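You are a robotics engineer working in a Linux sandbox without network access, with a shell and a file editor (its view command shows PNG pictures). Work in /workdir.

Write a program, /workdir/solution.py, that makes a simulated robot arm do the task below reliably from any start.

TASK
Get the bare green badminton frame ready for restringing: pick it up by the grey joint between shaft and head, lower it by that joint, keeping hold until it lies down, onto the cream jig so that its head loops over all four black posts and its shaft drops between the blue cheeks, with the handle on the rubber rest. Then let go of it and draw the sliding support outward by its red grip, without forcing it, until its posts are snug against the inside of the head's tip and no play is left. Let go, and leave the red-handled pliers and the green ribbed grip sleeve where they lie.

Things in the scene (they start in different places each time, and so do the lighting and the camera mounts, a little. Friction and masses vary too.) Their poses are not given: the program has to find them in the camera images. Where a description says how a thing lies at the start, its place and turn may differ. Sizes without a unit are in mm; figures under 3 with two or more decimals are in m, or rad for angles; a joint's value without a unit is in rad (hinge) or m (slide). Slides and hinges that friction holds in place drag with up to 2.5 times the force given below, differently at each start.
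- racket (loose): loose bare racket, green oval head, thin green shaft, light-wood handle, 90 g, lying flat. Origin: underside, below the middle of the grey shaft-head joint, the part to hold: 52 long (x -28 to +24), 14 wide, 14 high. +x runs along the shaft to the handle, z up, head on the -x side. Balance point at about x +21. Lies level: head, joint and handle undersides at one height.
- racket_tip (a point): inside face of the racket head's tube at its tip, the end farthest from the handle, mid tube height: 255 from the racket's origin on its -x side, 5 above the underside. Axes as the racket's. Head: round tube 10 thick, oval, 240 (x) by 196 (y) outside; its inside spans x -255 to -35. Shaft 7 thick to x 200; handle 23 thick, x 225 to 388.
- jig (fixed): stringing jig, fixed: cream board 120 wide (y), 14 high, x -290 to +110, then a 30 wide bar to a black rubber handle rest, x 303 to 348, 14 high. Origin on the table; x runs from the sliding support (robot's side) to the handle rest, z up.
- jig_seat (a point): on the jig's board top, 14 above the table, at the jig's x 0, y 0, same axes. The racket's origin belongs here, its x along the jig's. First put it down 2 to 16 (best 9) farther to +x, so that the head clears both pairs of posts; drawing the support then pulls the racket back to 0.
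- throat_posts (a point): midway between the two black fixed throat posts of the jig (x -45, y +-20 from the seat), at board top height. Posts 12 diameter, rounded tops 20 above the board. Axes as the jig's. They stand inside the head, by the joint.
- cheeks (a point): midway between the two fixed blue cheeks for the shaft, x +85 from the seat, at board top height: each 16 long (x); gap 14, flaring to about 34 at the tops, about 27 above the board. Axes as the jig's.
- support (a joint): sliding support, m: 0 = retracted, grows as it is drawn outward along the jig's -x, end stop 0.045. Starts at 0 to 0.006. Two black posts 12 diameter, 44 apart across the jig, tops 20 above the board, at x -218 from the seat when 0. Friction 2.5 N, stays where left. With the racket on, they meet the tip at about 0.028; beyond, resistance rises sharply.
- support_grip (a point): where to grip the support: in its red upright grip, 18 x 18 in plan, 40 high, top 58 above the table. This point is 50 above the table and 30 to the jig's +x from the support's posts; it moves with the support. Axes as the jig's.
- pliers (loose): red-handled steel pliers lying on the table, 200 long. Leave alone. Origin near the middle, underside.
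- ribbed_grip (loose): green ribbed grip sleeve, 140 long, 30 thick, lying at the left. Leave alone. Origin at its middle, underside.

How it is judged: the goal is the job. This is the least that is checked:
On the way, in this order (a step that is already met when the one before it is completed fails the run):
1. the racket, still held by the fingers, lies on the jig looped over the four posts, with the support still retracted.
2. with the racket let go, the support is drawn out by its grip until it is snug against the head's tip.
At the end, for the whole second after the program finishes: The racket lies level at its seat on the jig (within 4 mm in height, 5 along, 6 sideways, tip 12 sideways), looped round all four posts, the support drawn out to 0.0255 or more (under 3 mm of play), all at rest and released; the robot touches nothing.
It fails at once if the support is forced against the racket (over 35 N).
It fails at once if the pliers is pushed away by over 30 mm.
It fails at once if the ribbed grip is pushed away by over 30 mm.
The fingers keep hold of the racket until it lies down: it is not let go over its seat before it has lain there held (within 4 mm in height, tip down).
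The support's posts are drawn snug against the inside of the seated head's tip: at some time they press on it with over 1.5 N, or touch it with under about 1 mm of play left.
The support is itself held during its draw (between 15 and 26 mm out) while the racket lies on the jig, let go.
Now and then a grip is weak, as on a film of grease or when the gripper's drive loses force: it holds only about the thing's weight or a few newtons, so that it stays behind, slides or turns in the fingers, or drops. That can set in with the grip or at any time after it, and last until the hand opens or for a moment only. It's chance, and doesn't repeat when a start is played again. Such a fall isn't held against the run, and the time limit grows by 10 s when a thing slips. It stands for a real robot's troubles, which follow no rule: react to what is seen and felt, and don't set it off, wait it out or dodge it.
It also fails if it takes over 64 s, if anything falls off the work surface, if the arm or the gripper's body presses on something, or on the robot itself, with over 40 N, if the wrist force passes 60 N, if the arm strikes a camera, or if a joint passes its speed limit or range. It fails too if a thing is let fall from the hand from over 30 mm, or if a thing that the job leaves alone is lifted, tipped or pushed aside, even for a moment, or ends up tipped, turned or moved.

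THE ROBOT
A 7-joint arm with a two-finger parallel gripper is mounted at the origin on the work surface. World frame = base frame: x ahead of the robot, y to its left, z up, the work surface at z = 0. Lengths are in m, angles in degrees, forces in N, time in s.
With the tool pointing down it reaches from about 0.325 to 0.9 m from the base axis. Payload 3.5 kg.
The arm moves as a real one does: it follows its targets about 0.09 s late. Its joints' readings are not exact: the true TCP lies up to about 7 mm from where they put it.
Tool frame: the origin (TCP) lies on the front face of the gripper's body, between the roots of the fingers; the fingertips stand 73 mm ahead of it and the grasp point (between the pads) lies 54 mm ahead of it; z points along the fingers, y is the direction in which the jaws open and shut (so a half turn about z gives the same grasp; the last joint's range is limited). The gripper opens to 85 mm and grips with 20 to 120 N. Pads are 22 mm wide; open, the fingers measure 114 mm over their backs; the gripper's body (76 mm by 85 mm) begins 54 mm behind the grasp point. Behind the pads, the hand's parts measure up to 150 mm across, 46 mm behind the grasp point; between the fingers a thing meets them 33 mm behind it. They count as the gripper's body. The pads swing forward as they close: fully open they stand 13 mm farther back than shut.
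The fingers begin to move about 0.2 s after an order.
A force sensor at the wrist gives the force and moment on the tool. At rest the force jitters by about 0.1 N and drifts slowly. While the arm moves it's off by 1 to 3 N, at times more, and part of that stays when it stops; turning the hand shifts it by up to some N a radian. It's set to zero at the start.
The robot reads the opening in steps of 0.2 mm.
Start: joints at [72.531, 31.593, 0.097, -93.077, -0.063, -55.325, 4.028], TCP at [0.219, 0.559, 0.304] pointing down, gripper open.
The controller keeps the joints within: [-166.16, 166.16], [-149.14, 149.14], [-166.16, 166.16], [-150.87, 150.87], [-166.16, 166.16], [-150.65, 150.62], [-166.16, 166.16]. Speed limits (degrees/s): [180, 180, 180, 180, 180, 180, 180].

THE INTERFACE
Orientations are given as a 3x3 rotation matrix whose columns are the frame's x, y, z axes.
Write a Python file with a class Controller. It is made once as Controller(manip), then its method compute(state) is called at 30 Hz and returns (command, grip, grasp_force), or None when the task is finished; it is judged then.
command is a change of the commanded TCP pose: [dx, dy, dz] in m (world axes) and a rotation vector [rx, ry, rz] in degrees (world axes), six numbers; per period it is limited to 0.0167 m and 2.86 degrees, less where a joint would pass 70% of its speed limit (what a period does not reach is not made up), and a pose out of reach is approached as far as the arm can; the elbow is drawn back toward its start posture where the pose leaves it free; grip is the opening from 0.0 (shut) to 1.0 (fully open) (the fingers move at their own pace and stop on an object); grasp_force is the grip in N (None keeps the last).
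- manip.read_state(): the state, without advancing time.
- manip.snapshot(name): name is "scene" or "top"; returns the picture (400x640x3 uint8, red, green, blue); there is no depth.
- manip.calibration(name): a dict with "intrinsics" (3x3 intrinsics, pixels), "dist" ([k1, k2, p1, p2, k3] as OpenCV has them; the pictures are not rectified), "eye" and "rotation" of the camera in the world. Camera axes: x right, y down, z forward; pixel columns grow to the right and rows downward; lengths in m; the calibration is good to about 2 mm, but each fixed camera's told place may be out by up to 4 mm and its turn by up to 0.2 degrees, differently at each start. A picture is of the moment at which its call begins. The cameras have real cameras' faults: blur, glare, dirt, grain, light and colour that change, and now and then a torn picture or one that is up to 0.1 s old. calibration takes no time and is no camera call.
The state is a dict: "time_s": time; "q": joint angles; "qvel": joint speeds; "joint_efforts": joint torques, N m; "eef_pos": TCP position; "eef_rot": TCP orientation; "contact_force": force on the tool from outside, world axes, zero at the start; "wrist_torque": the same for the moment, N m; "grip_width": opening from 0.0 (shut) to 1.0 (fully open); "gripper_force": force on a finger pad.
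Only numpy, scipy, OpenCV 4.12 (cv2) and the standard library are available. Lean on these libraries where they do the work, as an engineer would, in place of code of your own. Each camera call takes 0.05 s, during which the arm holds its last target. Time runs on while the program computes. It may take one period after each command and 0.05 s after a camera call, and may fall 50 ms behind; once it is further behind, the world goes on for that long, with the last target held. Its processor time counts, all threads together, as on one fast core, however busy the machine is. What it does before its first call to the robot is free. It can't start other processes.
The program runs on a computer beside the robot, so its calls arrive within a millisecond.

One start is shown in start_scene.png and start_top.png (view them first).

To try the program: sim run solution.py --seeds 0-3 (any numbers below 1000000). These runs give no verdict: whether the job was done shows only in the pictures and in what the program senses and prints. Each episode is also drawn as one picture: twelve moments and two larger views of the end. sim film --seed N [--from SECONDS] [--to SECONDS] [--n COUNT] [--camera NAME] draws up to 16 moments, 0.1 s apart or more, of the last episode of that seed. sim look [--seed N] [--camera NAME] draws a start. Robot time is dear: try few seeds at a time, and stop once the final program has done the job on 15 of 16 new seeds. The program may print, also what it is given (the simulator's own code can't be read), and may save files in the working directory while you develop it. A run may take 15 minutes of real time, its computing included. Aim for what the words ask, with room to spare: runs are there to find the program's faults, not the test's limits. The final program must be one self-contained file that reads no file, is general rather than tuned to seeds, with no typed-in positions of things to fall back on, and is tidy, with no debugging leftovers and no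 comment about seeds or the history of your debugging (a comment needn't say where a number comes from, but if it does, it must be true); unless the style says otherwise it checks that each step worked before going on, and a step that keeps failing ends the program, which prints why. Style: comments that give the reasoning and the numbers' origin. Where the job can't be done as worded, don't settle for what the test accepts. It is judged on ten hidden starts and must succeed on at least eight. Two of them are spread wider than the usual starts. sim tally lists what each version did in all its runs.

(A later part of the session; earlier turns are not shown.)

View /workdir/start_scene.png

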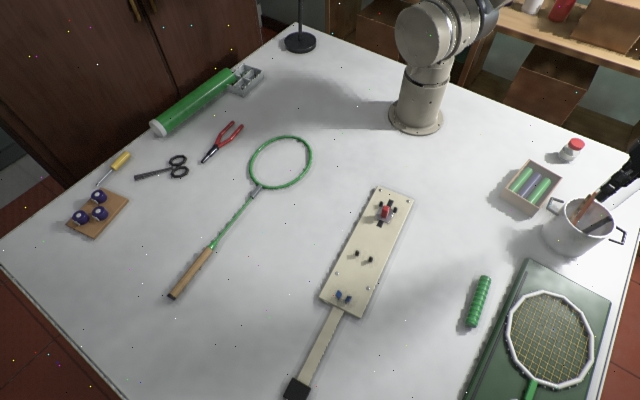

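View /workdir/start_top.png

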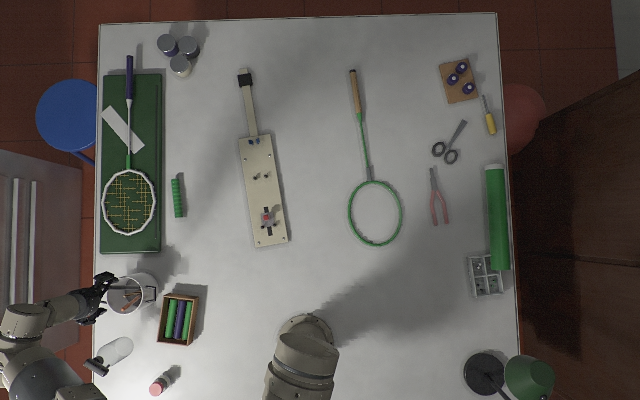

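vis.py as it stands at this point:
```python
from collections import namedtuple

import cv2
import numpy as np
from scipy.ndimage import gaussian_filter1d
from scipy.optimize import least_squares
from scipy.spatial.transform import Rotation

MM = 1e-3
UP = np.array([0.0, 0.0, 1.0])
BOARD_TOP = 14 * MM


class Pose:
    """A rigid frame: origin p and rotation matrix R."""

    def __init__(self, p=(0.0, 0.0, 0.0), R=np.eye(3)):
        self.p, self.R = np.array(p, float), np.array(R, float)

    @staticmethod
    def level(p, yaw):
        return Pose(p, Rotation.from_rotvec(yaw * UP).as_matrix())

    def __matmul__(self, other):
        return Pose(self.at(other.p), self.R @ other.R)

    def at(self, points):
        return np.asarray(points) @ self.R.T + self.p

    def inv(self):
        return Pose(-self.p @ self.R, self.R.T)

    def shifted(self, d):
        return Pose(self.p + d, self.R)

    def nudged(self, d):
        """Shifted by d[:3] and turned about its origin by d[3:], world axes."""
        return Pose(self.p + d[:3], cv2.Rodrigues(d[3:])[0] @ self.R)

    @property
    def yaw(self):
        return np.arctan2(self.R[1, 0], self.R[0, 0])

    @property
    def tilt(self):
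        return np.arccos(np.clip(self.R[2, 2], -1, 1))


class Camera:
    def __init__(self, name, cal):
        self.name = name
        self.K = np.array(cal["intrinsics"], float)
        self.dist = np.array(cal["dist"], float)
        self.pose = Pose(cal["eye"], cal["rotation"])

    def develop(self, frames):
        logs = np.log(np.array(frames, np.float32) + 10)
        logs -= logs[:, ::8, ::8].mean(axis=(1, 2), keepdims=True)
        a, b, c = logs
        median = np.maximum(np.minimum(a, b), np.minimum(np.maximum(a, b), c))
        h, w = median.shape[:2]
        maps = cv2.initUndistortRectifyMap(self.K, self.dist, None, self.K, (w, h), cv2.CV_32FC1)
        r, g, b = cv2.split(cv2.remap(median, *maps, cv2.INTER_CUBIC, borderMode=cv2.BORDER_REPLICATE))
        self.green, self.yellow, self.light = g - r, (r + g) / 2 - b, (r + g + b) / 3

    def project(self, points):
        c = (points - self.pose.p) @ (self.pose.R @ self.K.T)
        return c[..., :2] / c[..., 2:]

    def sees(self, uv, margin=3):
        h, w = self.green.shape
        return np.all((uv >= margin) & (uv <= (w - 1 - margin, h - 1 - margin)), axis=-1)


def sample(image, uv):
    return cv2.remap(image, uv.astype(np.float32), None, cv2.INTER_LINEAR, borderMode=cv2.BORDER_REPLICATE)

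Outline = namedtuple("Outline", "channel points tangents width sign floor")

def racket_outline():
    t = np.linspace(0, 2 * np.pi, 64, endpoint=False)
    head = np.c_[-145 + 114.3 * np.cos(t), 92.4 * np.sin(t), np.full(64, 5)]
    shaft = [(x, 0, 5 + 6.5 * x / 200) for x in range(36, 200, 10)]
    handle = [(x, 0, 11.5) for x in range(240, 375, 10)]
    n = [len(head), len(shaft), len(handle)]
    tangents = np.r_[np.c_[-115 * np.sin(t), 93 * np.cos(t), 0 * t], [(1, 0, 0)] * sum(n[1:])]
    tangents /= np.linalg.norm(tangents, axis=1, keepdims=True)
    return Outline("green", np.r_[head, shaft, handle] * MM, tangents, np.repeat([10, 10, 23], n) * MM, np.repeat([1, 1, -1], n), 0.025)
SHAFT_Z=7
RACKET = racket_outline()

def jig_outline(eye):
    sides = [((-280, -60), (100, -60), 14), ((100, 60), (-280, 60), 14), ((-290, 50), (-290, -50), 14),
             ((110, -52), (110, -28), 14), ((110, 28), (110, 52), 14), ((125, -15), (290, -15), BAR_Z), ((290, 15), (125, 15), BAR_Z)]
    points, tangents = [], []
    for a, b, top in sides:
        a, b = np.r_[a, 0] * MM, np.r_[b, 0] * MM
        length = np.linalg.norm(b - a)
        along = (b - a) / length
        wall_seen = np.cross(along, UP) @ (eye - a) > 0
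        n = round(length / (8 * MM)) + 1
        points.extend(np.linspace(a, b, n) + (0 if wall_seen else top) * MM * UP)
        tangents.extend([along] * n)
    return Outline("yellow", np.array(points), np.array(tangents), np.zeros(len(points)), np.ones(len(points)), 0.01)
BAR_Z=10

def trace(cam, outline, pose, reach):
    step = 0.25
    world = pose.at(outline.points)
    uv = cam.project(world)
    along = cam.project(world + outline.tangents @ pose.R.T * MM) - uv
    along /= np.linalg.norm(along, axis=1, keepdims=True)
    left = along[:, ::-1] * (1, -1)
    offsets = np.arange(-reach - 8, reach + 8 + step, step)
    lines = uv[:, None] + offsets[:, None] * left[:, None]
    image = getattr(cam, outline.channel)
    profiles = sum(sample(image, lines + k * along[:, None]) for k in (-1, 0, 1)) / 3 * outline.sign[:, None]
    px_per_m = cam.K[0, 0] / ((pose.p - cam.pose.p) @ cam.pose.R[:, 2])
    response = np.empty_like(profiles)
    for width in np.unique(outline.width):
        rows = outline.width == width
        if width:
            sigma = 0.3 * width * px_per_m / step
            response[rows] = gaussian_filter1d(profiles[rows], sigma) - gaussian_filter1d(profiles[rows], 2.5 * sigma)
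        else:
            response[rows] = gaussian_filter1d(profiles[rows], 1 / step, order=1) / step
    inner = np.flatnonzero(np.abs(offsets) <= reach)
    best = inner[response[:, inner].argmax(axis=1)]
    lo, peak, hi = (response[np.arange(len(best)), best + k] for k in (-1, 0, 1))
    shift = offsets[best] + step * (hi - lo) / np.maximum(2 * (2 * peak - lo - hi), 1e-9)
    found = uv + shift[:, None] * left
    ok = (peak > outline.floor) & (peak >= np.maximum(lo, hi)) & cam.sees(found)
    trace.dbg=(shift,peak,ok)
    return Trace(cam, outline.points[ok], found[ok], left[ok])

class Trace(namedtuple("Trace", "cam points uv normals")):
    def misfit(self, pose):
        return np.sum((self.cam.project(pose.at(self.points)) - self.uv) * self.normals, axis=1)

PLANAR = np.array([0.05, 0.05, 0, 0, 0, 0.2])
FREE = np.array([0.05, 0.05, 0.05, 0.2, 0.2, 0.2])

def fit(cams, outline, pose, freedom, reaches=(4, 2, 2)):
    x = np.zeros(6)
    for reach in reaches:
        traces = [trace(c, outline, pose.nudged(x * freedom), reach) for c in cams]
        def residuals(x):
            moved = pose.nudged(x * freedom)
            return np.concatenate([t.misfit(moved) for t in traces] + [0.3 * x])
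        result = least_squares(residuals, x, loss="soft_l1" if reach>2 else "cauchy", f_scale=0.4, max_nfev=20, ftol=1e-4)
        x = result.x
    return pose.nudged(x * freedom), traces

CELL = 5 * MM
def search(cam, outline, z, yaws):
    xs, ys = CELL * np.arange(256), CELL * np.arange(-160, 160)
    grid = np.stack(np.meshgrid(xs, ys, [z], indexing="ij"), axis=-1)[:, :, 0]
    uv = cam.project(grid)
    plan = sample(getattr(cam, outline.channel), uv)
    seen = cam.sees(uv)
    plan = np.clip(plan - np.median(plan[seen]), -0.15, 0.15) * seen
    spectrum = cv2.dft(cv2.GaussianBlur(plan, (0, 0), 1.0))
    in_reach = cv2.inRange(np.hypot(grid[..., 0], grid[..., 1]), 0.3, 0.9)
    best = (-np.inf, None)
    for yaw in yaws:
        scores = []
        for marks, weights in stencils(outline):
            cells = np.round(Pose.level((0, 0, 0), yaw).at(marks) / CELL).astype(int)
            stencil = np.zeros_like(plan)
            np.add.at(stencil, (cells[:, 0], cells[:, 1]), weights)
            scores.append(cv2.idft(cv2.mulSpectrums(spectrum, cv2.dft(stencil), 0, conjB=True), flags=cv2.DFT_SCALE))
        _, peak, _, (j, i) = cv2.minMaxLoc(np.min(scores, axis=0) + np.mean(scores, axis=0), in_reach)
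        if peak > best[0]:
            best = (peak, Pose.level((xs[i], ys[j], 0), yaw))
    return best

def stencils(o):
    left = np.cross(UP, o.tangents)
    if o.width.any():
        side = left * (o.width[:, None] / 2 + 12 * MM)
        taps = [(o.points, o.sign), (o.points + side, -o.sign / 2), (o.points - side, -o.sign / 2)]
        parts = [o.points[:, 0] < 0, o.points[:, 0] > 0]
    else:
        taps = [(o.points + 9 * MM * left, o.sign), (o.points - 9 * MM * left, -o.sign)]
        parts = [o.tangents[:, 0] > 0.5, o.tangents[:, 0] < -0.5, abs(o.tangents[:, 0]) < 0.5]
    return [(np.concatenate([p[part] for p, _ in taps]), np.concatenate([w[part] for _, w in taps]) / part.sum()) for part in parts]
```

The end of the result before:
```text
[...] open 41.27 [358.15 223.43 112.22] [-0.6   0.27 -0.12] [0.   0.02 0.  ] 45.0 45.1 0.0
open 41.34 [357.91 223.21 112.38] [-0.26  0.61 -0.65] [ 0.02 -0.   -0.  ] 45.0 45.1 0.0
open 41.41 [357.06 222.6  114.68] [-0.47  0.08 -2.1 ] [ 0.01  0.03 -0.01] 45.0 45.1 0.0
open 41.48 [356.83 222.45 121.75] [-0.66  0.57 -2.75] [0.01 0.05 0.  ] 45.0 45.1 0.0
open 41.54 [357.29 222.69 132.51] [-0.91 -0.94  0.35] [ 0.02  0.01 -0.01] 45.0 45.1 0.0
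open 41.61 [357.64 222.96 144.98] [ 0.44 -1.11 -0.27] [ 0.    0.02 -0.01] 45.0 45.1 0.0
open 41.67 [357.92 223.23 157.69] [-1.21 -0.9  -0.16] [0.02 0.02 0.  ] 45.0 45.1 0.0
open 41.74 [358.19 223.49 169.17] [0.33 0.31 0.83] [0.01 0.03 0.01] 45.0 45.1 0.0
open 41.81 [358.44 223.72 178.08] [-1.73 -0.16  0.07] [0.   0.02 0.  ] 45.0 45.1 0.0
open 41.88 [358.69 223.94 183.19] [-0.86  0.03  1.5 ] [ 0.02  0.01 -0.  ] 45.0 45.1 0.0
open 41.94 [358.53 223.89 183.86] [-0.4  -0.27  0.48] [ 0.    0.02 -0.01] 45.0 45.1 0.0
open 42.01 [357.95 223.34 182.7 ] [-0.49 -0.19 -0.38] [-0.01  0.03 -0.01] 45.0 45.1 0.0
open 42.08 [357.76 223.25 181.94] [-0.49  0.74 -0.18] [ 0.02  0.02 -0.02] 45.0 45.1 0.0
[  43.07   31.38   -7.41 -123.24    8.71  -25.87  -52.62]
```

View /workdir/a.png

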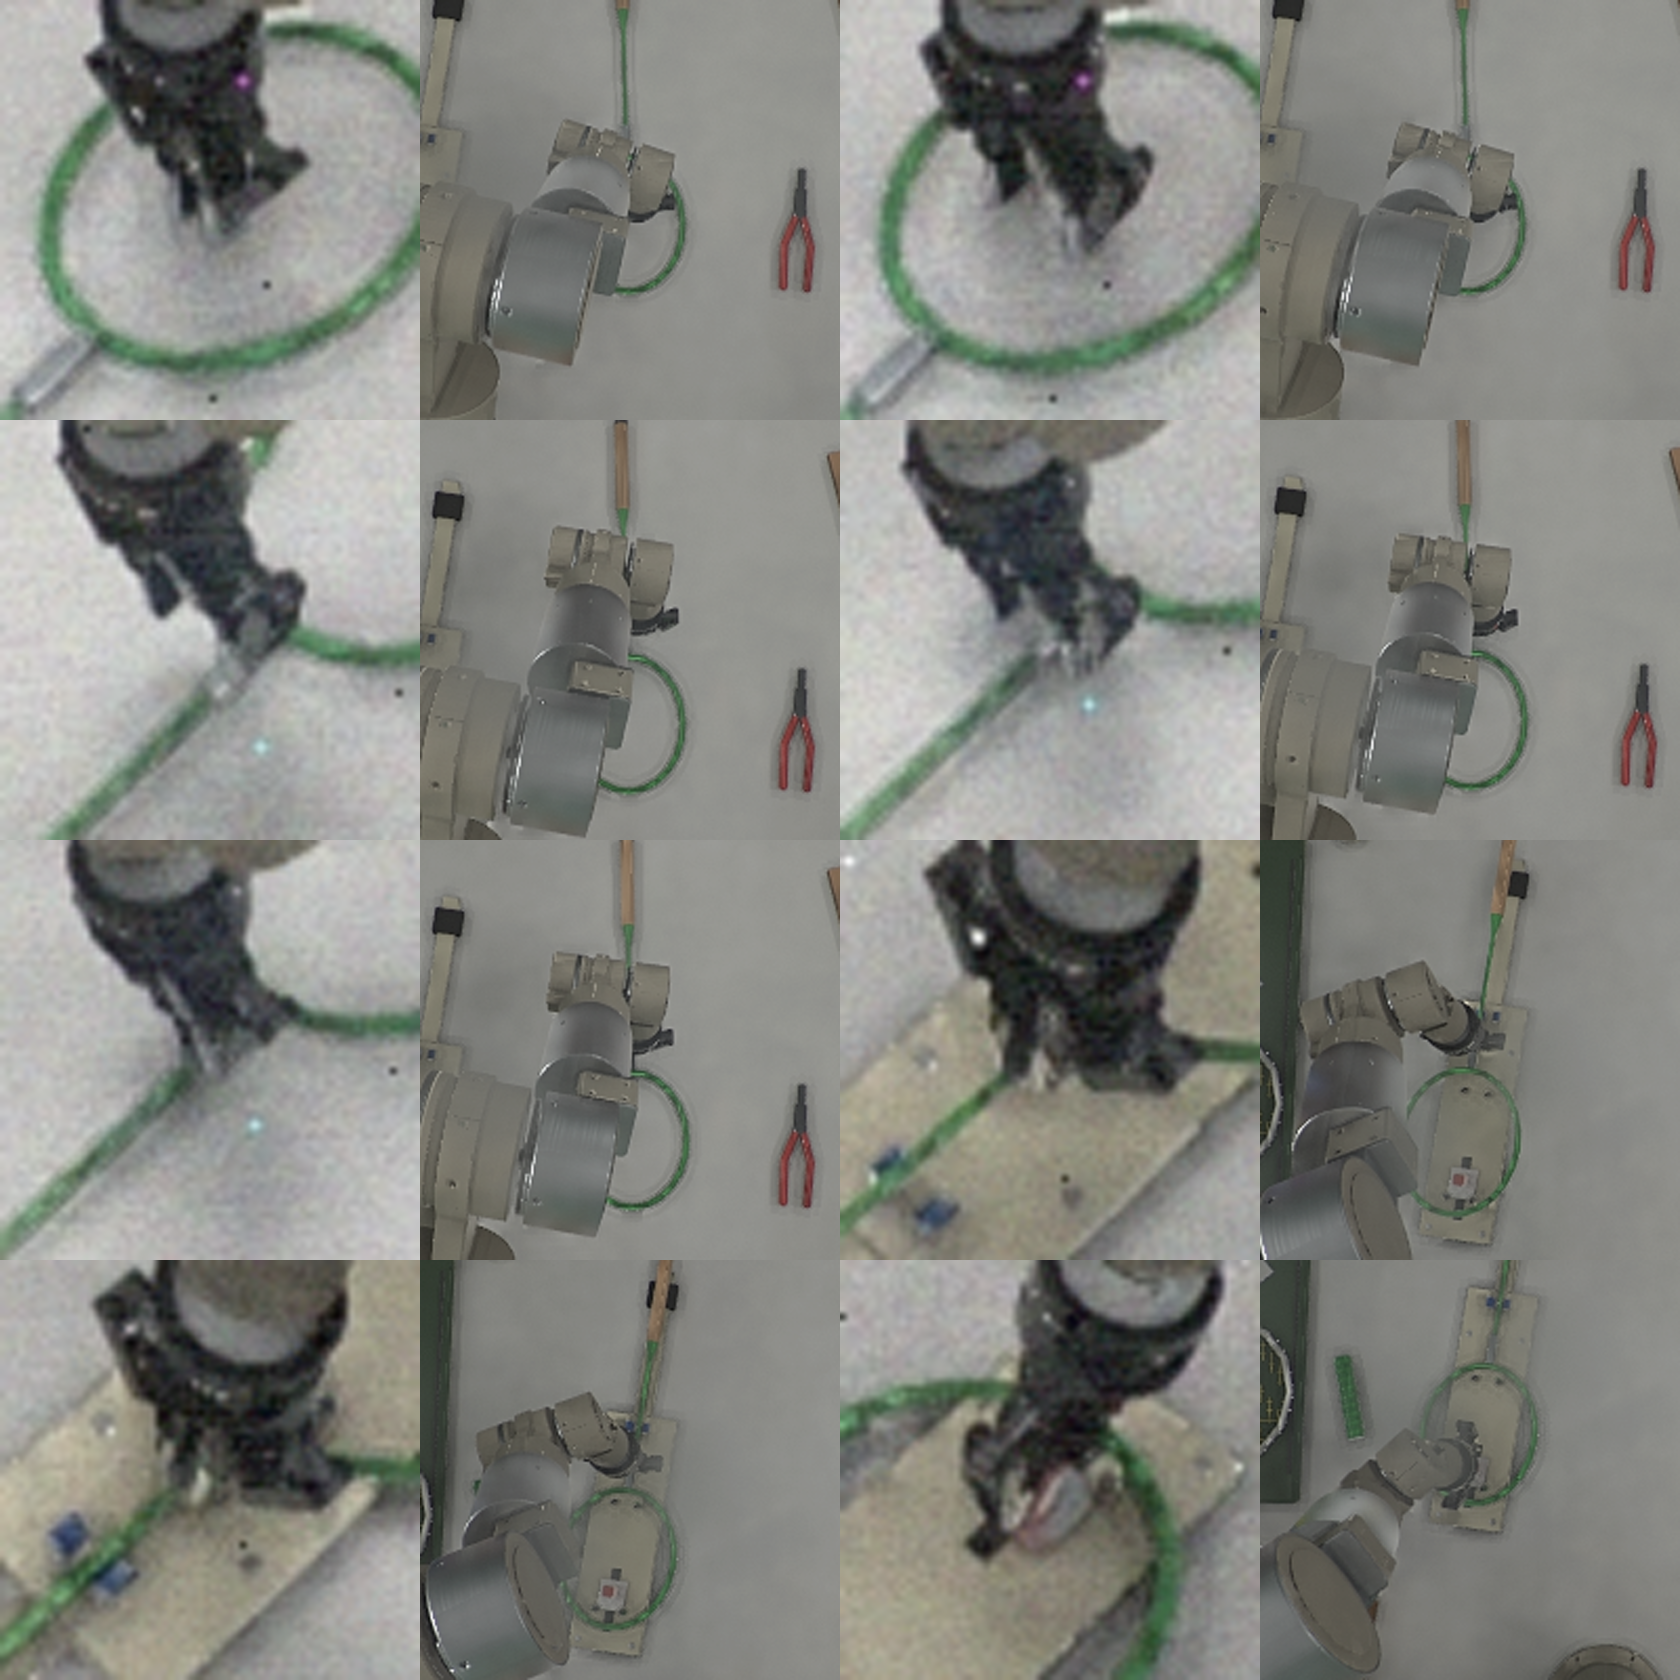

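```bash
cd /workdir; cat > solution.py <<'E'
"""Lay a bare badminton frame on its stringing jig and draw the support snug.

Cameras and joint readings are each out by several mm, while the cheeks leave
the shaft only 3.5 mm a side. So nothing close relies on absolute positions:
heights are found by touch, the jaws are centred by feel, the held racket is
steered by where it is seen relative to the jig, and the draw ends on force.

Units are m, rad, N and s. Sizes are from the task's description unless a
comment says otherwise.
"""
from collections import deque, namedtuple

import cv2
import numpy as np
from scipy.ndimage import gaussian_filter1d
from scipy.optimize import least_squares
from scipy.spatial.transform import Rotation

MM = 1e-3
DEG = np.pi / 180
UP = np.array([0.0, 0.0, 1.0])

# Robot.
DT = 1 / 30
TOP_SPEED = 0.47            # just under the limit of 0.0167 m a period
TOP_TURN = 80 * DEG         # just under the limit of 2.86 degrees a period
LAG = 0.09 + DT             # the arm's delay, plus the period it takes to react
STROKE = 85 * MM
FINGER = 73 * MM            # TCP to fingertips, jaws shut or nearly so
SENSOR_LEVER = 0.21         # sensor to pads: measured moment over side force
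BUMP = 20.0                 # far over the sensor's error, far under 60 N
TOUCH = 4.5                 # over the 1 to 3 N the sensor is off in motion

# Jig.
BOARD_TOP = 14 * MM
CHEEK_TOP = BOARD_TOP + 27 * MM
GRIP_TOP = 58 * MM
GRIP_SIZE = 18 * MM
GRIP_X = (-218 + 30 - 3) * MM   # posts, grip's offset, mid of the 0 to 6 start
SET_DOWN_X = 9 * MM

# Racket.
JOINT_SIZE = 14 * MM
TIP_UNDERSIDE = np.array([-255, 0, 0]) * MM
# Toward the balance point (+21), the 22 mm pads still on the joint (to +24).
HOLD_X = 8 * MM

# Plan.
JAW_ROOM = 18 * MM          # a side: 7 arm error, about 7 camera error, margin
RACKET_FORCE = 60.0         # stiff enough to carry the long frame level
SUPPORT_FORCE = 30.0        # over twice the hardest pull, so both pads stay on
CARRY_Z = GRIP_TOP + 18 * MM    # the head passes over the red grip
AIM_Z = CHEEK_TOP + 5 * MM      # last look, just before the shaft meets cheeks
SNUG_RISE = 5.0             # over the drag: 1.5 N is asked, 35 N is forcing
MAX_PULL = 13.0             # worst drag 6.25, racket 1, sensor 3, and a press
TRIES = 4


class Setback(Exception):
    """A step did not work; the text says why."""


class Pose:
    """A rigid frame with origin p and rotation matrix R."""

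    def __init__(self, p=(0.0, 0.0, 0.0), R=np.eye(3)):
        self.p, self.R = np.array(p, float), np.array(R, float)

    @staticmethod
    def level(p, yaw):
        return Pose(p, Rotation.from_rotvec(yaw * UP).as_matrix())

    def __matmul__(self, other):
        return Pose(self.at(other.p), self.R @ other.R)

    def at(self, points):
        return np.asarray(points) @ self.R.T + self.p

    def inv(self):
        return Pose(-self.p @ self.R, self.R.T)

    def shifted(self, d):
        return Pose(self.p + d, self.R)

    def nudged(self, d):
        """Shifted by d[:3] and turned about its origin by d[3:], world axes."""
        return Pose(self.p + d[:3], cv2.Rodrigues(d[3:])[0] @ self.R)

    def way_to(self, other):
        """The nudge that leads to the other pose."""
        turn = Rotation.from_matrix(other.R @ self.R.T).as_rotvec()
        return np.r_[other.p - self.p, turn]

    @property
    def yaw(self):
        return np.arctan2(self.R[1, 0], self.R[0, 0])

    @property
    def tilt(self):
        return np.arccos(np.clip(self.R[2, 2], -1, 1))


def hand_over(frame, x, tips_z):
    """TCP pose pointing down on a frame, with the jaws along the frame's y."""
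    return frame @ Pose((x, 0, tips_z + FINGER), np.diag([1.0, -1.0, -1.0]))


def tip_setback(opening):
    """How far open fingertips stand back; the power fits touches on the table."""
    return 13 * MM * (opening / STROKE) ** 2.65


# ---------------------------------------------------------------- vision

class Camera:
    """A calibrated camera and the colour maps of its latest pictures."""

    def __init__(self, name, calibration):
        self.name = name
        self.K = np.array(calibration["intrinsics"], float)
        self.dist = np.array(calibration["dist"], float)
        self.pose = Pose(calibration["eye"], calibration["rotation"])
        self.maps = {}

    def develop(self, frames):
        """Turn three pictures into undistorted maps of log colour ratios.

        Ratios ignore shadows and exposure. The median of three drops a torn
        or stale picture, and the 10 added keeps grain in the dark in bounds.
        """
        logs = np.log(np.array(frames, np.float32) + 10)
        a, b, c = logs - logs[:, ::8, ::8].mean(axis=(1, 2), keepdims=True)
        median = np.clip(c, np.minimum(a, b), np.maximum(a, b))
        rectify = cv2.initUndistortRectifyMap(
            self.K, self.dist, None, self.K, median.shape[1::-1], cv2.CV_32FC1)
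        red, green, blue = cv2.split(cv2.remap(
            median, *rectify, cv2.INTER_CUBIC, borderMode=cv2.BORDER_REPLICATE))
        self.maps = {"green": green - red, "yellow": (red + green) / 2 - blue}

    def project(self, points):
        rays = (points - self.pose.p) @ (self.pose.R @ self.K.T)
        return rays[..., :2] / rays[..., 2:]

    def sees(self, uv):
        h, w = self.maps["green"].shape
        return np.all((uv >= 3) & (uv < (w - 4, h - 4)), axis=-1)

    def sample(self, colour, uv):
        return cv2.remap(self.maps[colour], uv.astype(np.float32), None,
                         cv2.INTER_LINEAR, borderMode=cv2.BORDER_REPLICATE)


# Points along a thing's lines in one colour map. Each lies on a stripe of the
# given width, or (width 0) on an edge with the thing to its left. The sign is
# that of the thing's colour against the table; floor is the least response.
Outline = namedtuple("Outline", "colour points tangents widths signs floor")
# A fitted pose, and for each outline point how many cameras confirm it.
Match = namedtuple("Match", "pose hits")


def racket_outline():
    """Centre lines of the green head and shaft and of the reddish handle."""
    t = np.linspace(0, 2 * np.pi, 64, endpoint=False)
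    # As measured in pictures: the faceted head runs a little inside its
    # 115 x 93 oval, and the shaft rises from the head's axis to the handle's.
    head = np.c_[-145 + 114.3 * np.cos(t), 92.4 * np.sin(t), np.full(t.size, 5)]
    shaft = [(x, 0, 5 + 6.5 * x / 200) for x in range(36, 200, 10)]
    handle = [(x, 0, 11.5) for x in range(240, 375, 10)]
    counts = [len(head), len(shaft), len(handle)]
    tangents = np.r_[np.roll(head, -1, axis=0) - np.roll(head, 1, axis=0),
                     [(1, 0, 0)] * sum(counts[1:])]
    tangents /= np.linalg.norm(tangents, axis=1, keepdims=True)
    # Blur makes the shaft look about as wide as the tube. Measured responses
    # are mostly 0.04 to 0.1.
    return Outline("green", np.r_[head, shaft, handle] * MM, tangents,
                   np.repeat([10, 10, 23], counts) * MM,
                   np.repeat([1, 1, -1], counts), floor=0.025)


def jig_outline(eye):
    """Silhouette of the cream board and bar from eye, in the jig's frame."""
    # From, to, height; the bar's height is an estimate.
    sides = [((-280, -60), (100, -60), 14), ((100, 60), (-280, 60), 14),
             ((-290, 50), (-290, -50), 14),
             ((110, -52), (110, -28), 14), ((110, 28), (110, 52), 14),
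             ((125, -15), (290, -15), 10), ((290, 15), (125, 15), 10)]
    points, tangents = [], []
    for start, end, height in sides:
        start, end = np.r_[start, 0] * MM, np.r_[end, 0] * MM
        length = np.linalg.norm(end - start)
        along = (end - start) / length
        # A wall facing the eye ends at its foot, a hidden one at its top.
        z = 0 if np.cross(along, UP) @ (eye - start) > 0 else height * MM
        count = round(length / (8 * MM)) + 1
        points.extend(np.linspace(start, end, count) + z * UP)
        tangents.extend([along] * count)
    # Measured responses are about 0.02.
    return Outline("yellow", np.array(points), np.array(tangents),
                   np.zeros(len(points)), np.ones(len(points)), floor=0.01)


RACKET = racket_outline()
ON_HEAD = RACKET.points[:, 0] < 0

# How far a fit may be expected to stray from its guess: x, y, z, three turns.
FLAT = np.array([0.05, 0.05, 0.0, 0.0, 0.0, 0.2])
HELD = np.array([0.01, 0.01, 0.003, 0.02, 0.04, 0.03])
FREE = np.array([0.03, 0.03, 0.02, 0.2, 0.1, 0.1])


def stencils(outline):
    """Points and weights that sum up the contrast of each part of an outline."""
    points, signs = outline.points, outline.signs
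    left = np.cross(UP, outline.tangents)
    if outline.widths.any():
        side = left * (outline.widths[:, None] / 2 + 12 * MM)
        taps = [(points, signs), (points + side, -signs / 2), (points - side, -signs / 2)]
        labels = np.sign(points[:, 0])              # head; shaft and handle
    else:
        taps = [(points + 9 * MM * left, signs), (points - 9 * MM * left, -signs)]
        labels = np.round(outline.tangents[:, 0])   # either side; the ends
    parts = [labels == label for label in np.unique(labels)]
    return [(np.concatenate([p[part] for p, _ in taps]),
             np.concatenate([w[part] for _, w in taps]) / part.sum()) for part in parts]


def search(camera, outline, z=0.0):
    """Rough level pose at height z, anywhere in reach, +x away from the robot.

    The outline is correlated with a plan view. Its weakest part counts extra,
    so that one strong line, like the table's edge, cannot win by itself.
    """
    cell = 5 * MM
    xs, ys = cell * np.arange(256), cell * np.arange(-160, 160)
    grid = np.stack(np.meshgrid(xs, ys, [z + 8 * MM], indexing="ij"), axis=-1)[:, :, 0]
    uv = camera.project(grid)
    plan, seen = camera.sample(outline.colour, uv), camera.sees(uv)
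    # Clipped near the board's own contrast, so vivid clutter gains nothing.
    plan = np.clip(plan - np.median(plan[seen]), -0.15, 0.15) * seen
    spectrum = cv2.dft(cv2.GaussianBlur(plan, (0, 0), 1.0))
    in_reach = cv2.inRange(np.hypot(grid[..., 0], grid[..., 1]), 0.3, 0.92)
    parts = stencils(outline)
    found = []
    for yaw in np.arange(-90, 91, 3) * DEG:
        scores = []
        for points, weights in parts:
            cells = np.round(Pose.level((0, 0, 0), yaw).at(points) / cell).astype(int)
            kernel = np.zeros_like(plan)
            np.add.at(kernel, (cells[:, 0], cells[:, 1]), weights)
            product = cv2.mulSpectrums(spectrum, cv2.dft(kernel), 0, conjB=True)
            scores.append(cv2.idft(product, flags=cv2.DFT_SCALE))
        score = np.min(scores, axis=0) + np.mean(scores, axis=0)
        _, peak, _, (j, i) = cv2.minMaxLoc(score, in_reach)
        found.append((peak, Pose.level((xs[i], ys[j], z), yaw)))
    return max(found, key=lambda item: item[0])[1]


class Trace:
    """Where one camera sees an outline's lines, within reach pixels of a pose."""

    def __init__(self, camera, outline, pose, reach):
        self.camera, self.points = camera, outline.points
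        world = pose.at(outline.points)
        uv = camera.project(world)
        along = camera.project(world + outline.tangents @ pose.R.T * MM) - uv
        along /= np.linalg.norm(along, axis=1, keepdims=True)
        self.left = along[:, ::-1] * (1, -1)

        # Colour profiles across the lines, three pixels wide.
        step = 0.25
        offsets = np.arange(-reach - 8, reach + 8 + step, step)
        across = uv[:, None] + offsets[:, None] * self.left[:, None]
        profiles = outline.signs[:, None] * np.mean(
            [camera.sample(outline.colour, across + k * along[:, None]) for k in (-1, 0, 1)],
            axis=0)

        # A difference of Gaussians peaks on a stripe, a slope on an edge.
        px_per_m = camera.K[0, 0] / camera.pose.inv().at(pose.p)[2]
        response = np.empty_like(profiles)
        for width in np.unique(outline.widths):
            rows = outline.widths == width
            if width:
                sigma = 0.3 * width * px_per_m / step
                response[rows] = (gaussian_filter1d(profiles[rows], sigma)
                                  - gaussian_filter1d(profiles[rows], 2.5 * sigma))
            else:
                response[rows] = gaussian_filter1d(profiles[rows], 1 / step, order=1) / step

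        inner = np.flatnonzero(np.abs(offsets) <= reach)
        best = inner[response[:, inner].argmax(axis=1)]
        before, peak, after = (response[np.arange(best.size), best + k] for k in (-1, 0, 1))
        is_peak = (peak > outline.floor) & (peak > np.maximum(before, after))
        vertex = (after - before) / np.where(is_peak, 4 * peak - 2 * (before + after), np.inf)
        self.uv = uv + (offsets[best] + step * vertex)[:, None] * self.left
        self.found = is_peak & camera.sees(self.uv)

    def misfit(self, pose):
        """Pixels from each line as seen to where the pose puts it."""
        return np.sum((self.camera.project(pose.at(self.points)) - self.uv) * self.left, axis=1)


def fit(cameras, outline, guess, spread):
    """Refine a pose in narrowing windows; robust losses shed hidden points."""
    def residuals(x, traces):
        pose = guess.nudged(x * spread)
        # Lines scatter by about 0.3 px (measured), which weighs the guess.
        return np.concatenate([t.misfit(pose)[t.found] for t in traces] + [0.3 * x])

    x = np.zeros(6)
    for reach, loss in ((7, "soft_l1"), (4, "soft_l1"), (2, "cauchy")):
        traces = [Trace(c, outline, guess.nudged(x * spread), reach) for c in cameras]
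        x = least_squares(residuals, x, args=(traces,), loss=loss, f_scale=0.4,
                          ftol=1e-3, max_nfev=15).x
    pose = guess.nudged(x * spread)
    return Match(pose, np.sum([t.found & (abs(t.misfit(pose)) < 0.8) for t in traces], axis=0))


def best_fit(cameras, outline, guesses, spread):
    """The best confirmed fit; another must beat the first guess's clearly."""
    matches = [fit(cameras, outline, guess, spread) for guess in guesses]
    best = max(matches, key=lambda match: match.hits.sum())
    return best if best.hits.sum() > matches[0].hits.sum() + 4 else matches[0]


def find_jig(cameras):
    """Find the jig, and shift both calibrations so that they agree on it."""
    guesses = [search(camera, jig_outline(UP)) for camera in cameras]
    poses = []
    for camera in cameras:
        rough = best_fit([camera], jig_outline(UP), guesses, FLAT).pose
        match = fit([camera], jig_outline(rough.inv().at(camera.pose.p)), rough, FLAT)
        if match.hits.mean() < 0.3:
            raise Setback(f"the {camera.name} camera does not show the jig")
        poses.append(match.pose)
    gap = poses[0].way_to(poses[1])
    # More than the two calibrations' errors can add up to.
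    if np.linalg.norm(gap[:3]) > 28 * MM or abs(gap[5]) > 2 * DEG:
        raise Setback("the cameras disagree on where the jig is")
    jig = poses[0].nudged(gap / 2)
    for camera, pose in zip(cameras, poses):
        camera.pose = jig @ pose.inv() @ camera.pose
    return jig


def find_racket(cameras, guesses, spread):
    """The racket's pose from both cameras; the arm may hide much of it."""
    pose, hits = best_fit(cameras, RACKET, guesses, spread)
    if hits[ON_HEAD].sum() < 24 or hits[~ON_HEAD].sum() < 16:
        raise Setback("the racket is not seen well enough")
    return pose


# ---------------------------------------------------------------- motion

class Arm:
    """Motions as generators that yield one pose command per period."""

    def __init__(self, state):
        self.state = state
        self.target = self.pose
        self.opening, self.grasp_force = STROKE, RACKET_FORCE
        self.forces, self.moments = deque(maxlen=5), deque(maxlen=9)

    def sense(self, state):
        self.state = state
        self.forces.append(np.array(state["contact_force"]))
        self.moments.append(np.array(state["wrist_torque"]))

    @property
    def pose(self):
        return Pose(self.state["eef_pos"], self.state["eef_rot"])

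    @property
    def width(self):
        return self.state["grip_width"] * STROKE

    def spans(self, size):
        """Whether the jaws stand on a thing; squeezed, it reads up to 2 mm less."""
        return abs(self.width - size) < 4.5 * MM

    def grips(self, size):
        """Whether they also press on it as ordered."""
        return self.spans(size) and self.state["gripper_force"] > self.grasp_force / 2

    def command(self, pose):
        way, self.target = self.target.way_to(pose), pose
        return np.r_[way[:3], way[3:] / DEG]

    def wait(self, seconds):
        for _ in range(round(seconds / DT)):
            yield np.zeros(6)

    def move(self, goal, speed=TOP_SPEED, settle=0.25, check=None):
        """Go straight to goal with smooth ramps, calling check on the way."""
        start, way = self.target, self.target.way_to(goal)
        length, angle = np.linalg.norm(way[:3]), np.linalg.norm(way[3:])
        cruise = max(length / speed, angle / TOP_TURN)
        # Ramps that keep the acceleration to about 2 m/s^2 or less.
        ramp = np.clip(2 * np.sqrt(length + 0.3 * angle), 0.2, 0.55)
        pace = np.convolve(np.ones(int(cruise / DT) + 1), np.hanning(round(ramp / DT) + 2)[1:-1])
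        load = np.linalg.norm(self.forces[-1])
        for share in np.cumsum(pace) / pace.sum():
            yield self.command(start.nudged(share * way))
            if np.linalg.norm(self.forces[-1]) > load + BUMP:
                yield self.command(self.pose)
                raise Setback("the hand met something on its way")
            if check:
                check()
        yield from self.wait(settle)
        # Commands the arm could not follow are lost, so count from where it is.
        if settle and np.linalg.norm(self.pose.p - self.target.p) > 6 * MM:
            self.target = self.pose

    def lower(self, distance, speed, limit=TOUCH):
        """Creep along the fingers; return whether something stopped them.

        Contact is stiff (about 25 N/mm, measured), so the speed must be low
        and the commands still under way are taken back at once.
        """
        ahead, zero = self.target.R[:, 2], np.mean(self.forces, axis=0)
        for _ in range(round(distance / (speed * DT))):
            yield self.command(self.target.shifted(ahead * speed * DT))
            if (zero - self.forces[-1]) @ ahead > limit:
                yield self.command(self.target.shifted(-ahead * speed * LAG))
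                return True
        return False

    def grasp(self, size, force, feel):
        """Close on a thing without shoving it across to the jaws' middle.

        The jaws close slowly until a side force of feel shows that one finger
        touches; the opening left then tells how far off centre the hand is.
        That force is taken from the moment, which is much the quieter signal.
        """
        self.grasp_force = force
        start = self.width
        while self.opening > 0 and self.width > size + 2 * MM:
            self.opening = max(self.opening - 30 * MM * DT, 0.0)
            yield np.zeros(6)
            side = -np.array(self.moments) @ self.target.R[:, 0] / SENSOR_LEVER
            rise = side[-2:].mean() - side[:5].mean()
            if self.width < start - 3 * MM and abs(rise) > feel:
                self.opening = self.width
                off_centre = np.sign(rise) * max(self.width - size, 0) / 2
                yield from self.move(self.target.shifted(off_centre * self.target.R[:, 1]),
                                     settle=0)
                break
        self.opening = 0.0
        for _ in range(round(0.8 / DT)):
            if self.grips(size):
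                break
            yield np.zeros(6)
        yield from self.wait(0.2)

    def release(self, size):
        self.opening = size + 2 * JAW_ROOM
        for _ in range(round(2.0 / DT)):
            if self.width > self.opening - 5 * MM:
                return
            yield np.zeros(6)
        raise Setback("the fingers do not open")


# ---------------------------------------------------------------- the job

class Controller:
    def __init__(self, manip):
        self.manip = manip
        self.cameras = [Camera(name, manip.calibration(name)) for name in ("top", "scene")]
        self.arm = Arm(manip.read_state())
        self.out_of_view = self.arm.pose
        self.jig = None
        self.racket = None          # as last seen
        self.free_spot = None       # where it first lay, so known to be clear
        self.hold = None            # its pose in the commanded hand, if held
        self.bias = np.zeros(3)     # a place for the arm minus that place as seen
        self.at_grip = None         # hand pose that holds the support's grip
        self.drag = []              # pulls felt while the support slid
        self.steps = self.run()

    def compute(self, state):
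        self.arm.sense(state)
        command = next(self.steps, None)
        if command is None:
            return None
        return command, self.arm.opening / STROKE, self.arm.grasp_force

    def run(self):
        try:
            yield from self.attempt(self.survey, lambda: self.arm.wait(0.5))
            yield from self.attempt(self.mount_racket, self.free_racket)
            yield from self.attempt(self.tighten, self.leave_grip)
            print("Done: the racket is seated and the support is snug.")
        except Setback as why:
            print(f"Giving up: {why}.")

    def attempt(self, step, recover):
        """Run a step until it works, getting to a safe state after each miss."""
        for tries_left in reversed(range(TRIES)):
            try:
                yield from step()
                return
            except Setback as why:
                print(f"{self.arm.state['time_s']:.1f} s, {step.__name__}: {why}.")
                yield from recover()
                if not tries_left:
                    raise

    def look(self):
        shots = [[self.manip.snapshot(c.name) for c in self.cameras] for _ in range(3)]
        for camera, frames in zip(self.cameras, zip(*shots)):
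            camera.develop(frames)
        yield np.zeros(6)

    def survey(self):
        yield from self.look()
        self.jig = find_jig(self.cameras)
        guesses = [search(camera, RACKET) for camera in self.cameras]
        self.racket = self.free_spot = find_racket(self.cameras, guesses, FLAT)

    def rise(self, tips_z=CARRY_Z, settle=0.25):
        """Go straight up until the fingertips are at least that high."""
        gain = max(tips_z + FINGER + self.bias[2] - self.arm.target.p[2], 0)
        yield from self.arm.move(self.arm.target.shifted(gain * UP), settle=settle)

    # The racket.

    def mount_racket(self):
        yield from self.reach_joint()
        yield from self.lift_racket()
        yield from self.lay_on_jig()
        # The jaws will open along the slide: they can then be centred by feel
        # in the one direction in which the grip's place is not known well.
        # The tips stay 7 mm over the posts and cover 17 mm of the grip.
        grip = self.jig @ Pose.level((GRIP_X, 0, 0), 90 * DEG)
        self.at_grip = hand_over(grip, 0, 41 * MM).shifted(self.bias)
        self.hold = None
        yield from self.arm.release(JOINT_SIZE)
        yield from self.rise(settle=0)
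        yield from self.arm.move(hand_over(grip, 0, CARRY_Z).shifted(self.bias))
        yield from self.look()
        self.racket = find_racket(self.cameras, [self.racket], HELD)
        if not self.lies_on_jig():
            raise Setback("the racket did not stay on its seat")

    def reach_joint(self):
        """Bring the open fingers down on either side of the grey joint."""
        arm, racket = self.arm, self.racket
        arm.opening = JOINT_SIZE + 2 * JAW_ROOM
        swing = tip_setback(arm.opening)
        flush = hand_over(racket, HOLD_X, -swing).shifted(self.bias)
        normal = racket.R[:, 2]

        # Creep from above whatever the fingers may meet: the table, which the
        # arm may misjudge by 7 mm, or after a drop the jig's cheeks and posts.
        by_jig = abs(self.jig.inv().at(racket.p)[1]) < 110 * MM
        on_table = not by_jig and racket.p[2] < 4 * MM
        creep = 11 * MM + (max(CHEEK_TOP - 5 * MM - racket.p[2], 0) if by_jig else 0)
        above = flush.shifted(70 * MM * normal)
        # Cross at the hand's own height, which at the start clears the clutter.
        height = max(arm.target.p[2] - above.p[2], 0)
        yield from arm.move(above.shifted(height * UP), settle=0)
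        if not on_table:
            yield from arm.move(above, settle=0)
        yield from arm.move(flush.shifted(creep * normal))

        # A joint propped up by the jig has nothing under it to touch.
        touched = yield from arm.lower(creep + (10 * MM if on_table else 0), 14 * MM)
        miss = (arm.target.p - flush.p) @ normal
        if on_table and not touched:
            raise Setback("the table was not felt beside the racket")
        if miss > 9 * MM:
            raise Setback("the fingers were stopped above the racket's joint")
        if on_table:
            self.bias[2] += miss
        # The tips swing forward as they close and are to end 2 mm above the
        # underside, so that the racket meets the jig before they do.
        yield from arm.move(arm.target.shifted((swing + 2 * MM) * normal))

    def lift_racket(self):
        arm = self.arm
        # The 0.9 N racket slides at a few tenths of a newton.
        yield from arm.grasp(JOINT_SIZE, RACKET_FORCE, feel=0.18)
        if not arm.grips(JOINT_SIZE):
            raise Setback("no firm grip on the racket's joint")
        self.hold = arm.target.inv() @ self.racket
        aloft = self.racket.shifted(max(CARRY_Z - self.racket.p[2], 40 * MM) * UP)
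        yield from self.bring(aloft)
        if aloft.tilt > 0.5 * DEG:
            yield from self.bring(Pose.level(aloft.p, aloft.yaw))
        slid = yield from self.watch_racket()
        # 2.5 degrees at the tip use up 11 of the 18 mm kept over the red grip.
        if slid > 5 * MM or self.racket.tilt > 2.5 * DEG:
            raise Setback("the racket slips in the fingers")

    def lay_on_jig(self):
        arm = self.arm
        yield from self.steer(self.jig @ Pose((SET_DOWN_X, 0, CARRY_Z)))
        yield from self.watch_racket()
        aim = self.jig @ Pose((SET_DOWN_X, 0, AIM_Z))
        for _ in range(TRIES):
            yield from self.steer(aim)
            yield from self.watch_racket()
            # About 40% of the room: 7 mm at the posts, 3.5 mm at the cheeks.
            off = aim.inv() @ self.racket
            at_cheeks = off.at((85 * MM - SET_DOWN_X, 0, 0))
            if abs(off.p[0]) < 3 * MM and abs(at_cheeks[1]) < 1.5 * MM and abs(off.yaw) < DEG:
                break
        else:
            raise Setback("the racket does not line up with the jig")

        # The joint is midway between the jaws, which shows the sideways bias.
        across = self.jig.R[:, 1]
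        self.bias[:2] = ((arm.target.p - self.racket.p) @ across * across)[:2]

        # A racket that hangs askew is levelled by the jig on the way down, so
        # a light contact does not end the first stretch.
        gap = self.racket.p[2] - BOARD_TOP
        if (yield from arm.lower(gap - 5 * MM, 22 * MM, limit=2 * TOUCH)):
            raise Setback("the racket caught on the jig")
        for _ in range(2):
            touched = yield from arm.lower(16 * MM, 8 * MM)
            yield from self.watch_racket()
            if touched and self.lies_on_jig():
                return
        raise Setback("the racket does not lie down on the jig")

    def check_held(self):
        if not self.arm.spans(JOINT_SIZE):
            raise Setback("the racket slipped in the fingers")

    def bring(self, goal):
        """Move the hand so that the held racket gets to goal."""
        yield from self.arm.move(goal @ self.hold.inv(), speed=0.3, check=self.check_held)

    def steer(self, goal):
        """Bring the joint to goal's place and heading, not tilting the hand."""
        now = self.arm.target @ self.hold
        yield from self.bring(goal @ Pose.level(now.p, now.yaw).inv() @ now)

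    def watch_racket(self):
        """See how the racket sits in the hand; return how far it has sunk."""
        yield from self.look()
        self.check_held()
        expected = self.arm.target @ self.hold
        # In a weak grip it swings about the jaws' axis, mostly handle down.
        guesses = [expected.nudged(np.r_[0, 0, 0, pitch * DEG * expected.R[:, 1]])
                   for pitch in (0, -5, 5, 10)]
        self.racket = find_racket(self.cameras, guesses, HELD)
        self.hold = self.arm.target.inv() @ self.racket
        return expected.p[2] - self.racket.p[2]

    def lies_on_jig(self):
        """Level at board height, in a place where the head rings all posts."""
        seen = Pose(-BOARD_TOP * UP) @ self.jig.inv() @ self.racket
        (x, y, z), tip = seen.p, seen.at(TIP_UNDERSIDE)
        return (-3 * MM < x < 18 * MM and abs(y) < 5 * MM and abs(z) < 3.5 * MM
                and abs(tip[1]) < 10 * MM and abs(tip[2]) < 5 * MM and seen.tilt < 3 * DEG)

    def free_racket(self):
        """After a setback: put the racket down if held, let go, find it anew."""
        arm = self.arm
        yield from arm.wait(0.3)
        if self.hold is not None and arm.spans(JOINT_SIZE):
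            try:
                yield from self.put_back()
            except Setback as why:
                print(f"While putting the racket back: {why}.")
                if arm.spans(JOINT_SIZE):
                    yield from arm.lower(CARRY_Z + 20 * MM, 20 * MM)
        self.hold = None
        yield from arm.release(JOINT_SIZE)
        yield from self.rise(CARRY_Z + 40 * MM)
        try:
            yield from self.find_loose_racket()
        except Setback:
            yield from self.rise(self.out_of_view.p[2] - FINGER, settle=0)
            yield from arm.move(self.out_of_view)
            yield from self.find_loose_racket()

    def put_back(self):
        """Lay the held racket where it first lay, to be gripped afresh."""
        now, spot = self.arm.target @ self.hold, self.free_spot
        if np.linalg.norm((now.p - spot.p)[:2]) > 15 * MM:
            yield from self.steer(Pose.level((*now.p[:2], CARRY_Z + 10 * MM), now.yaw))
            yield from self.steer(spot.shifted(CARRY_Z * UP))
        yield from self.steer(spot.shifted(12 * MM * UP))
        yield from self.arm.lower(30 * MM, 14 * MM)

    def find_loose_racket(self):
        """A dropped racket may lie on the table or lean on the jig."""
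        yield from self.look()
        level = [search(camera, RACKET, BOARD_TOP) for camera in self.cameras]
        guesses = [pose.nudged(np.r_[0, 0, 0, roll * DEG * pose.R[:, 0]])
                   for roll in (0, -12, 12) for pose in level]
        rough = best_fit(self.cameras, RACKET, guesses, FREE).pose
        self.racket = find_racket(self.cameras, [rough], FREE)

    # The support.

    def tighten(self):
        arm = self.arm
        yield from arm.release(GRIP_SIZE)
        yield from arm.move(self.at_grip, speed=0.08)
        # Felt well before the slide's 2.5 N or more of friction gives way.
        yield from arm.grasp(GRIP_SIZE, SUPPORT_FORCE, feel=0.6)
        yield from self.draw()
        yield from self.leave_grip()
        yield from self.look()
        self.racket = find_racket(self.cameras, [self.racket], HELD)
        # Only a support drawn all the way pulls the racket back to x = 0.
        if not self.lies_on_jig() or self.jig.inv().at(self.racket.p)[0] > 2.5 * MM:
            raise Setback("the racket was not pulled home")

    def draw(self):
        """Pull slowly until the resistance rises clearly over the slide's drag."""
        arm, outward, speed = self.arm, -self.jig.R[:, 0], 8 * MM
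        start, zero = arm.pose.p, np.mean(arm.forces, axis=0)
        limit = MAX_PULL
        # The posts meet the tip at about 28 mm; the end stop is at 45.
        for _ in range(round(38 * MM / (speed * DT))):
            if not arm.grips(GRIP_SIZE):
                raise Setback("no firm hold on the support's grip")
            self.at_grip = arm.target
            # The lesser of two readings, so that one spike cannot end the draw.
            pull = min((zero - arm.forces[k]) @ outward for k in (-1, -2))
            if pull > limit:
                yield arm.command(arm.target.shifted(-outward * speed * LAG))
                return
            if (arm.pose.p - start) @ outward > 3 * MM:
                self.drag.append(pull)
                if len(self.drag) > 15:
                    limit = min(np.median(self.drag) + SNUG_RISE, MAX_PULL)
            yield arm.command(arm.target.shifted(outward * speed * DT))
        raise Setback("the support met no resistance")

    def leave_grip(self):
        yield from self.arm.release(GRIP_SIZE)
        yield from self.rise(CARRY_Z + 40 * MM)
E
cat > dev_tail.py <<'E'

import pickle as _p
np.set_printoptions(precision=1,suppress=True,linewidth=200)
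def _s(p): return '%s %s'%(p.p*1e3,Rotation.from_matrix(p.R).as_euler('xyz',degrees=True))
_C=Controller; _fr=find_racket; _me=[None]
def find_racket(c,g,s):
    me=_me[0]; m=best_fit(c,RACKET,g,s)
    print('  %.1f see(jig) %s hits %d %d  dz %.1f'%(me.arm.state['time_s'],_s(me.jig.inv()@m.pose),m.hits[ON_HEAD].sum(),m.hits[~ON_HEAD].sum(),(m.pose.p-g[0].p)[2]*1e3))
    if m.hits[ON_HEAD].sum() < 24 or m.hits[~ON_HEAD].sum() < 16: raise Setback("the racket is not seen well enough")
    return m.pose
_dev=Camera.develop
def _d(self,fr):
    _me[0].pics.append((_me[0].arm.state['time_s'],self.name,fr[1])); _dev(self,fr)
Camera.develop=_d
class Controller(_C):
    def __init__(s,m):
        super().__init__(m); _me[0]=s; s.log=[]; s.pics=[]; s.key=int(s.cameras[0].pose.p[0]*1e8); s.inj=None
    def compute(s,st):
        out=super().compute(st)
        g=s.steps; tag=[]
        while g is not None and hasattr(g,'gi_code'): tag.append(g.gi_code.co_name); g=g.gi_yieldfrom
        tag='/'.join(tag[2:])
        if s.log and tag!=s.log[-1][0]:
            if tag.endswith('grasp/move'): print('  %.1f felt at width %.1f'%(st['time_s'],st['grip_width']*85))
            if s.log[-1][0].endswith('draw'):
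                L=[l for l in s.log if l[0].endswith('draw')]
                print('  %.1f drawn %.1f drag %.1f F %s'%(st['time_s'],np.linalg.norm(L[0][1]['eef_pos']-st['eef_pos'])*1e3,np.median([l[1]['contact_force']@s.jig.R[:,0] for l in L]),st['contact_force']@s.jig.R))
        s.log.append((tag,st,s.arm.target.p,s.arm.opening))
        if out is None:
            print('  key',s.key,'jig',_s(s.jig),'racket',_s(s.free_spot),'bias',s.bias*1e3)
            _p.dump(dict(log=s.log,pics=s.pics[-70:],jig=(s.jig.p,s.jig.R),cams={c.name:dict(eye=c.pose.p,rotation=c.pose.R,dist=c.dist,intrinsics=c.K) for c in s.cameras}),open('/workdir/data/r_%d.pkl'%s.key,'wb'))
            return None
        return s.inject(out,tag,st)
    def inject(s,out,tag,st): return out
E
cat solution.py dev_tail.py > dev.py; sim run dev.py --seeds 1,9,15
```

```text
seed 1: ran (27.03 s, 0.37 s of it while the program computed)
  peaks (forces smoothed over 0.04 s; joint_speed as a share of its limit): {'wrist_N': 13.76, 'joint_speed': 0.36}
  printed:
      0.3 see(jig) [-113.2 -376.4    0. ] [  0.    0.  -36.3] hits 128 62  dz 0.0
      8.9 see(jig) [-117.6 -380.5   74.2] [  0.2   0.3 -36.6] hits 75 45  dz -1.8
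      11.4 see(jig) [11.2  0.3 78.7] [ 0.7  0.7 -0.1] hits 68 47  dz 2.7
      12.4 see(jig) [ 9.1  0.8 46. ] [1.4 0.6 0. ] hits 70 46  dz -0.0
      14.6 see(jig) [ 9.1  0.8 15.7] [1.8 0.7 0.1] hits 74 46  dz 0.1
      17.8 see(jig) [ 8.4  1.  17.2] [ 0.6 -0.3  0. ] hits 112 55  dz 1.5
      24.0 drawn 25.1 drag 4.0 F [9.9 0.6 6.1]
      25.7 see(jig) [ 0.7  0.7 17.1] [ 0.4 -0.3  0.1] hits 116 56  dz -0.1
    Done: the racket is seated and the support is snug.
      key 36632373 jig [647.6 101.4   0. ] [ 0.   0.  10.5] racket [ 604.5 -289.3    0. ] [  0.    0.  -25.8] bias [-0.9  4.8  0.1]
seed 9: ran (37.93 s, 0.4 s of it while the program computed)
  peaks (forces smoothed over 0.04 s; joint_speed as a share of its limit): {'wrist_N': 10.69, 'joint_speed': 0.33}
  printed:
      0.3 see(jig) [  21.3 -429.3    0. ] [ 0.  0. 21.] hits 128 62  dz 0.0
      8.8 see(jig) [  22.8 -434.3   73.7] [-0.   0.3 20.5] hits 80 45  dz -2.3
      11.4 see(jig) [14.8 -0.1 77.3] [ 0.  -0.  -0.1] hits 94 54  dz 1.3
      12.4 see(jig) [ 9.4  0.7 46.6] [ 0.1 -0.   0.1] hits 94 54  dz 0.6
      14.8 see(jig) [ 9.1  0.2 12.7] [-0.2  0.5  0. ] hits 93 50  dz -0.9
      18.1 see(jig) [ 9.1  0.5 14.6] [-0.  -0.2  0.1] hits 114 54  dz 1.9
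      20.5 felt at width 21.2
    20.9 s, tighten: no firm hold on the support's grip.
      25.3 felt at width 21.2
    25.7 s, tighten: no firm hold on the support's grip.
      30.1 felt at width 21.2
    30.5 s, tighten: no firm hold on the support's grip.
      34.9 felt at width 21.2
    35.3 s, tighten: no firm hold on the support's grip.
    Giving up: no firm hold on the support's grip.
      key 37527389 jig [599.6 208.6   0. ] [0. 0. 7.] racket [ 673.2 -215.     0. ] [ 0.  0. 28.] bias [-0.6  4.5  1.1]
seed 15: ran (28.24 s, 0.38 s of it while the program computed)
  peaks (forces smoothed over 0.04 s; joint_speed as a share of its limit): {'wrist_N': 12.14, 'joint_speed': 0.31}
  printed:
      0.3 see(jig) [ 120.4 -471.3    0. ] [ 0.   0.  10.6] hits 128 62  dz 0.0
      8.8 see(jig) [ 120.8 -476.2   73.8] [ 0.2  0.3 10.1] hits 79 47  dz -2.2
      11.5 see(jig) [15.1  0.5 79.7] [0.6 0.1 0.1] hits 78 51  dz 3.7
      12.6 see(jig) [ 9.1  1.5 47.1] [1.2 0.1 0.1] hits 76 52  dz 1.1
      13.4 see(jig) [ 8.7 -0.8 46.1] [ 1.2  0.2 -0. ] hits 75 52  dz 0.1
      15.4 see(jig) [ 8.7 -1.  16.6] [ 0.8  0.2 -0.1] hits 74 52  dz 0.2
      18.7 see(jig) [ 8.8 -0.9 16.4] [ 0.4 -0.2 -0.1] hits 113 53  dz -0.2
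      20.9 felt at width 26.1
      25.2 drawn 26.7 drag 2.6 F [ 9.5 -5.6  5.2]
      26.9 see(jig) [-0.7 -0.7 16.5] [ 0.3 -0.2 -0.1] hits 117 54  dz 0.1
    Done: the racket is seated and the support is snug.
      key 37249532 jig [629.1 278.3   0. ] [ 0.   0.  -7.8] racket [ 684.8 -205.     0. ] [0.  0.  2.8] bias [0.5 3.6 1.1]
seed 1 drawn, picture: /workdir/pics/film_20_1.png
seed 9 drawn, picture: /workdir/pics/film_20_9.png
seed 15 drawn, picture: /workdir/pics/film_20_15.png
3 run
```

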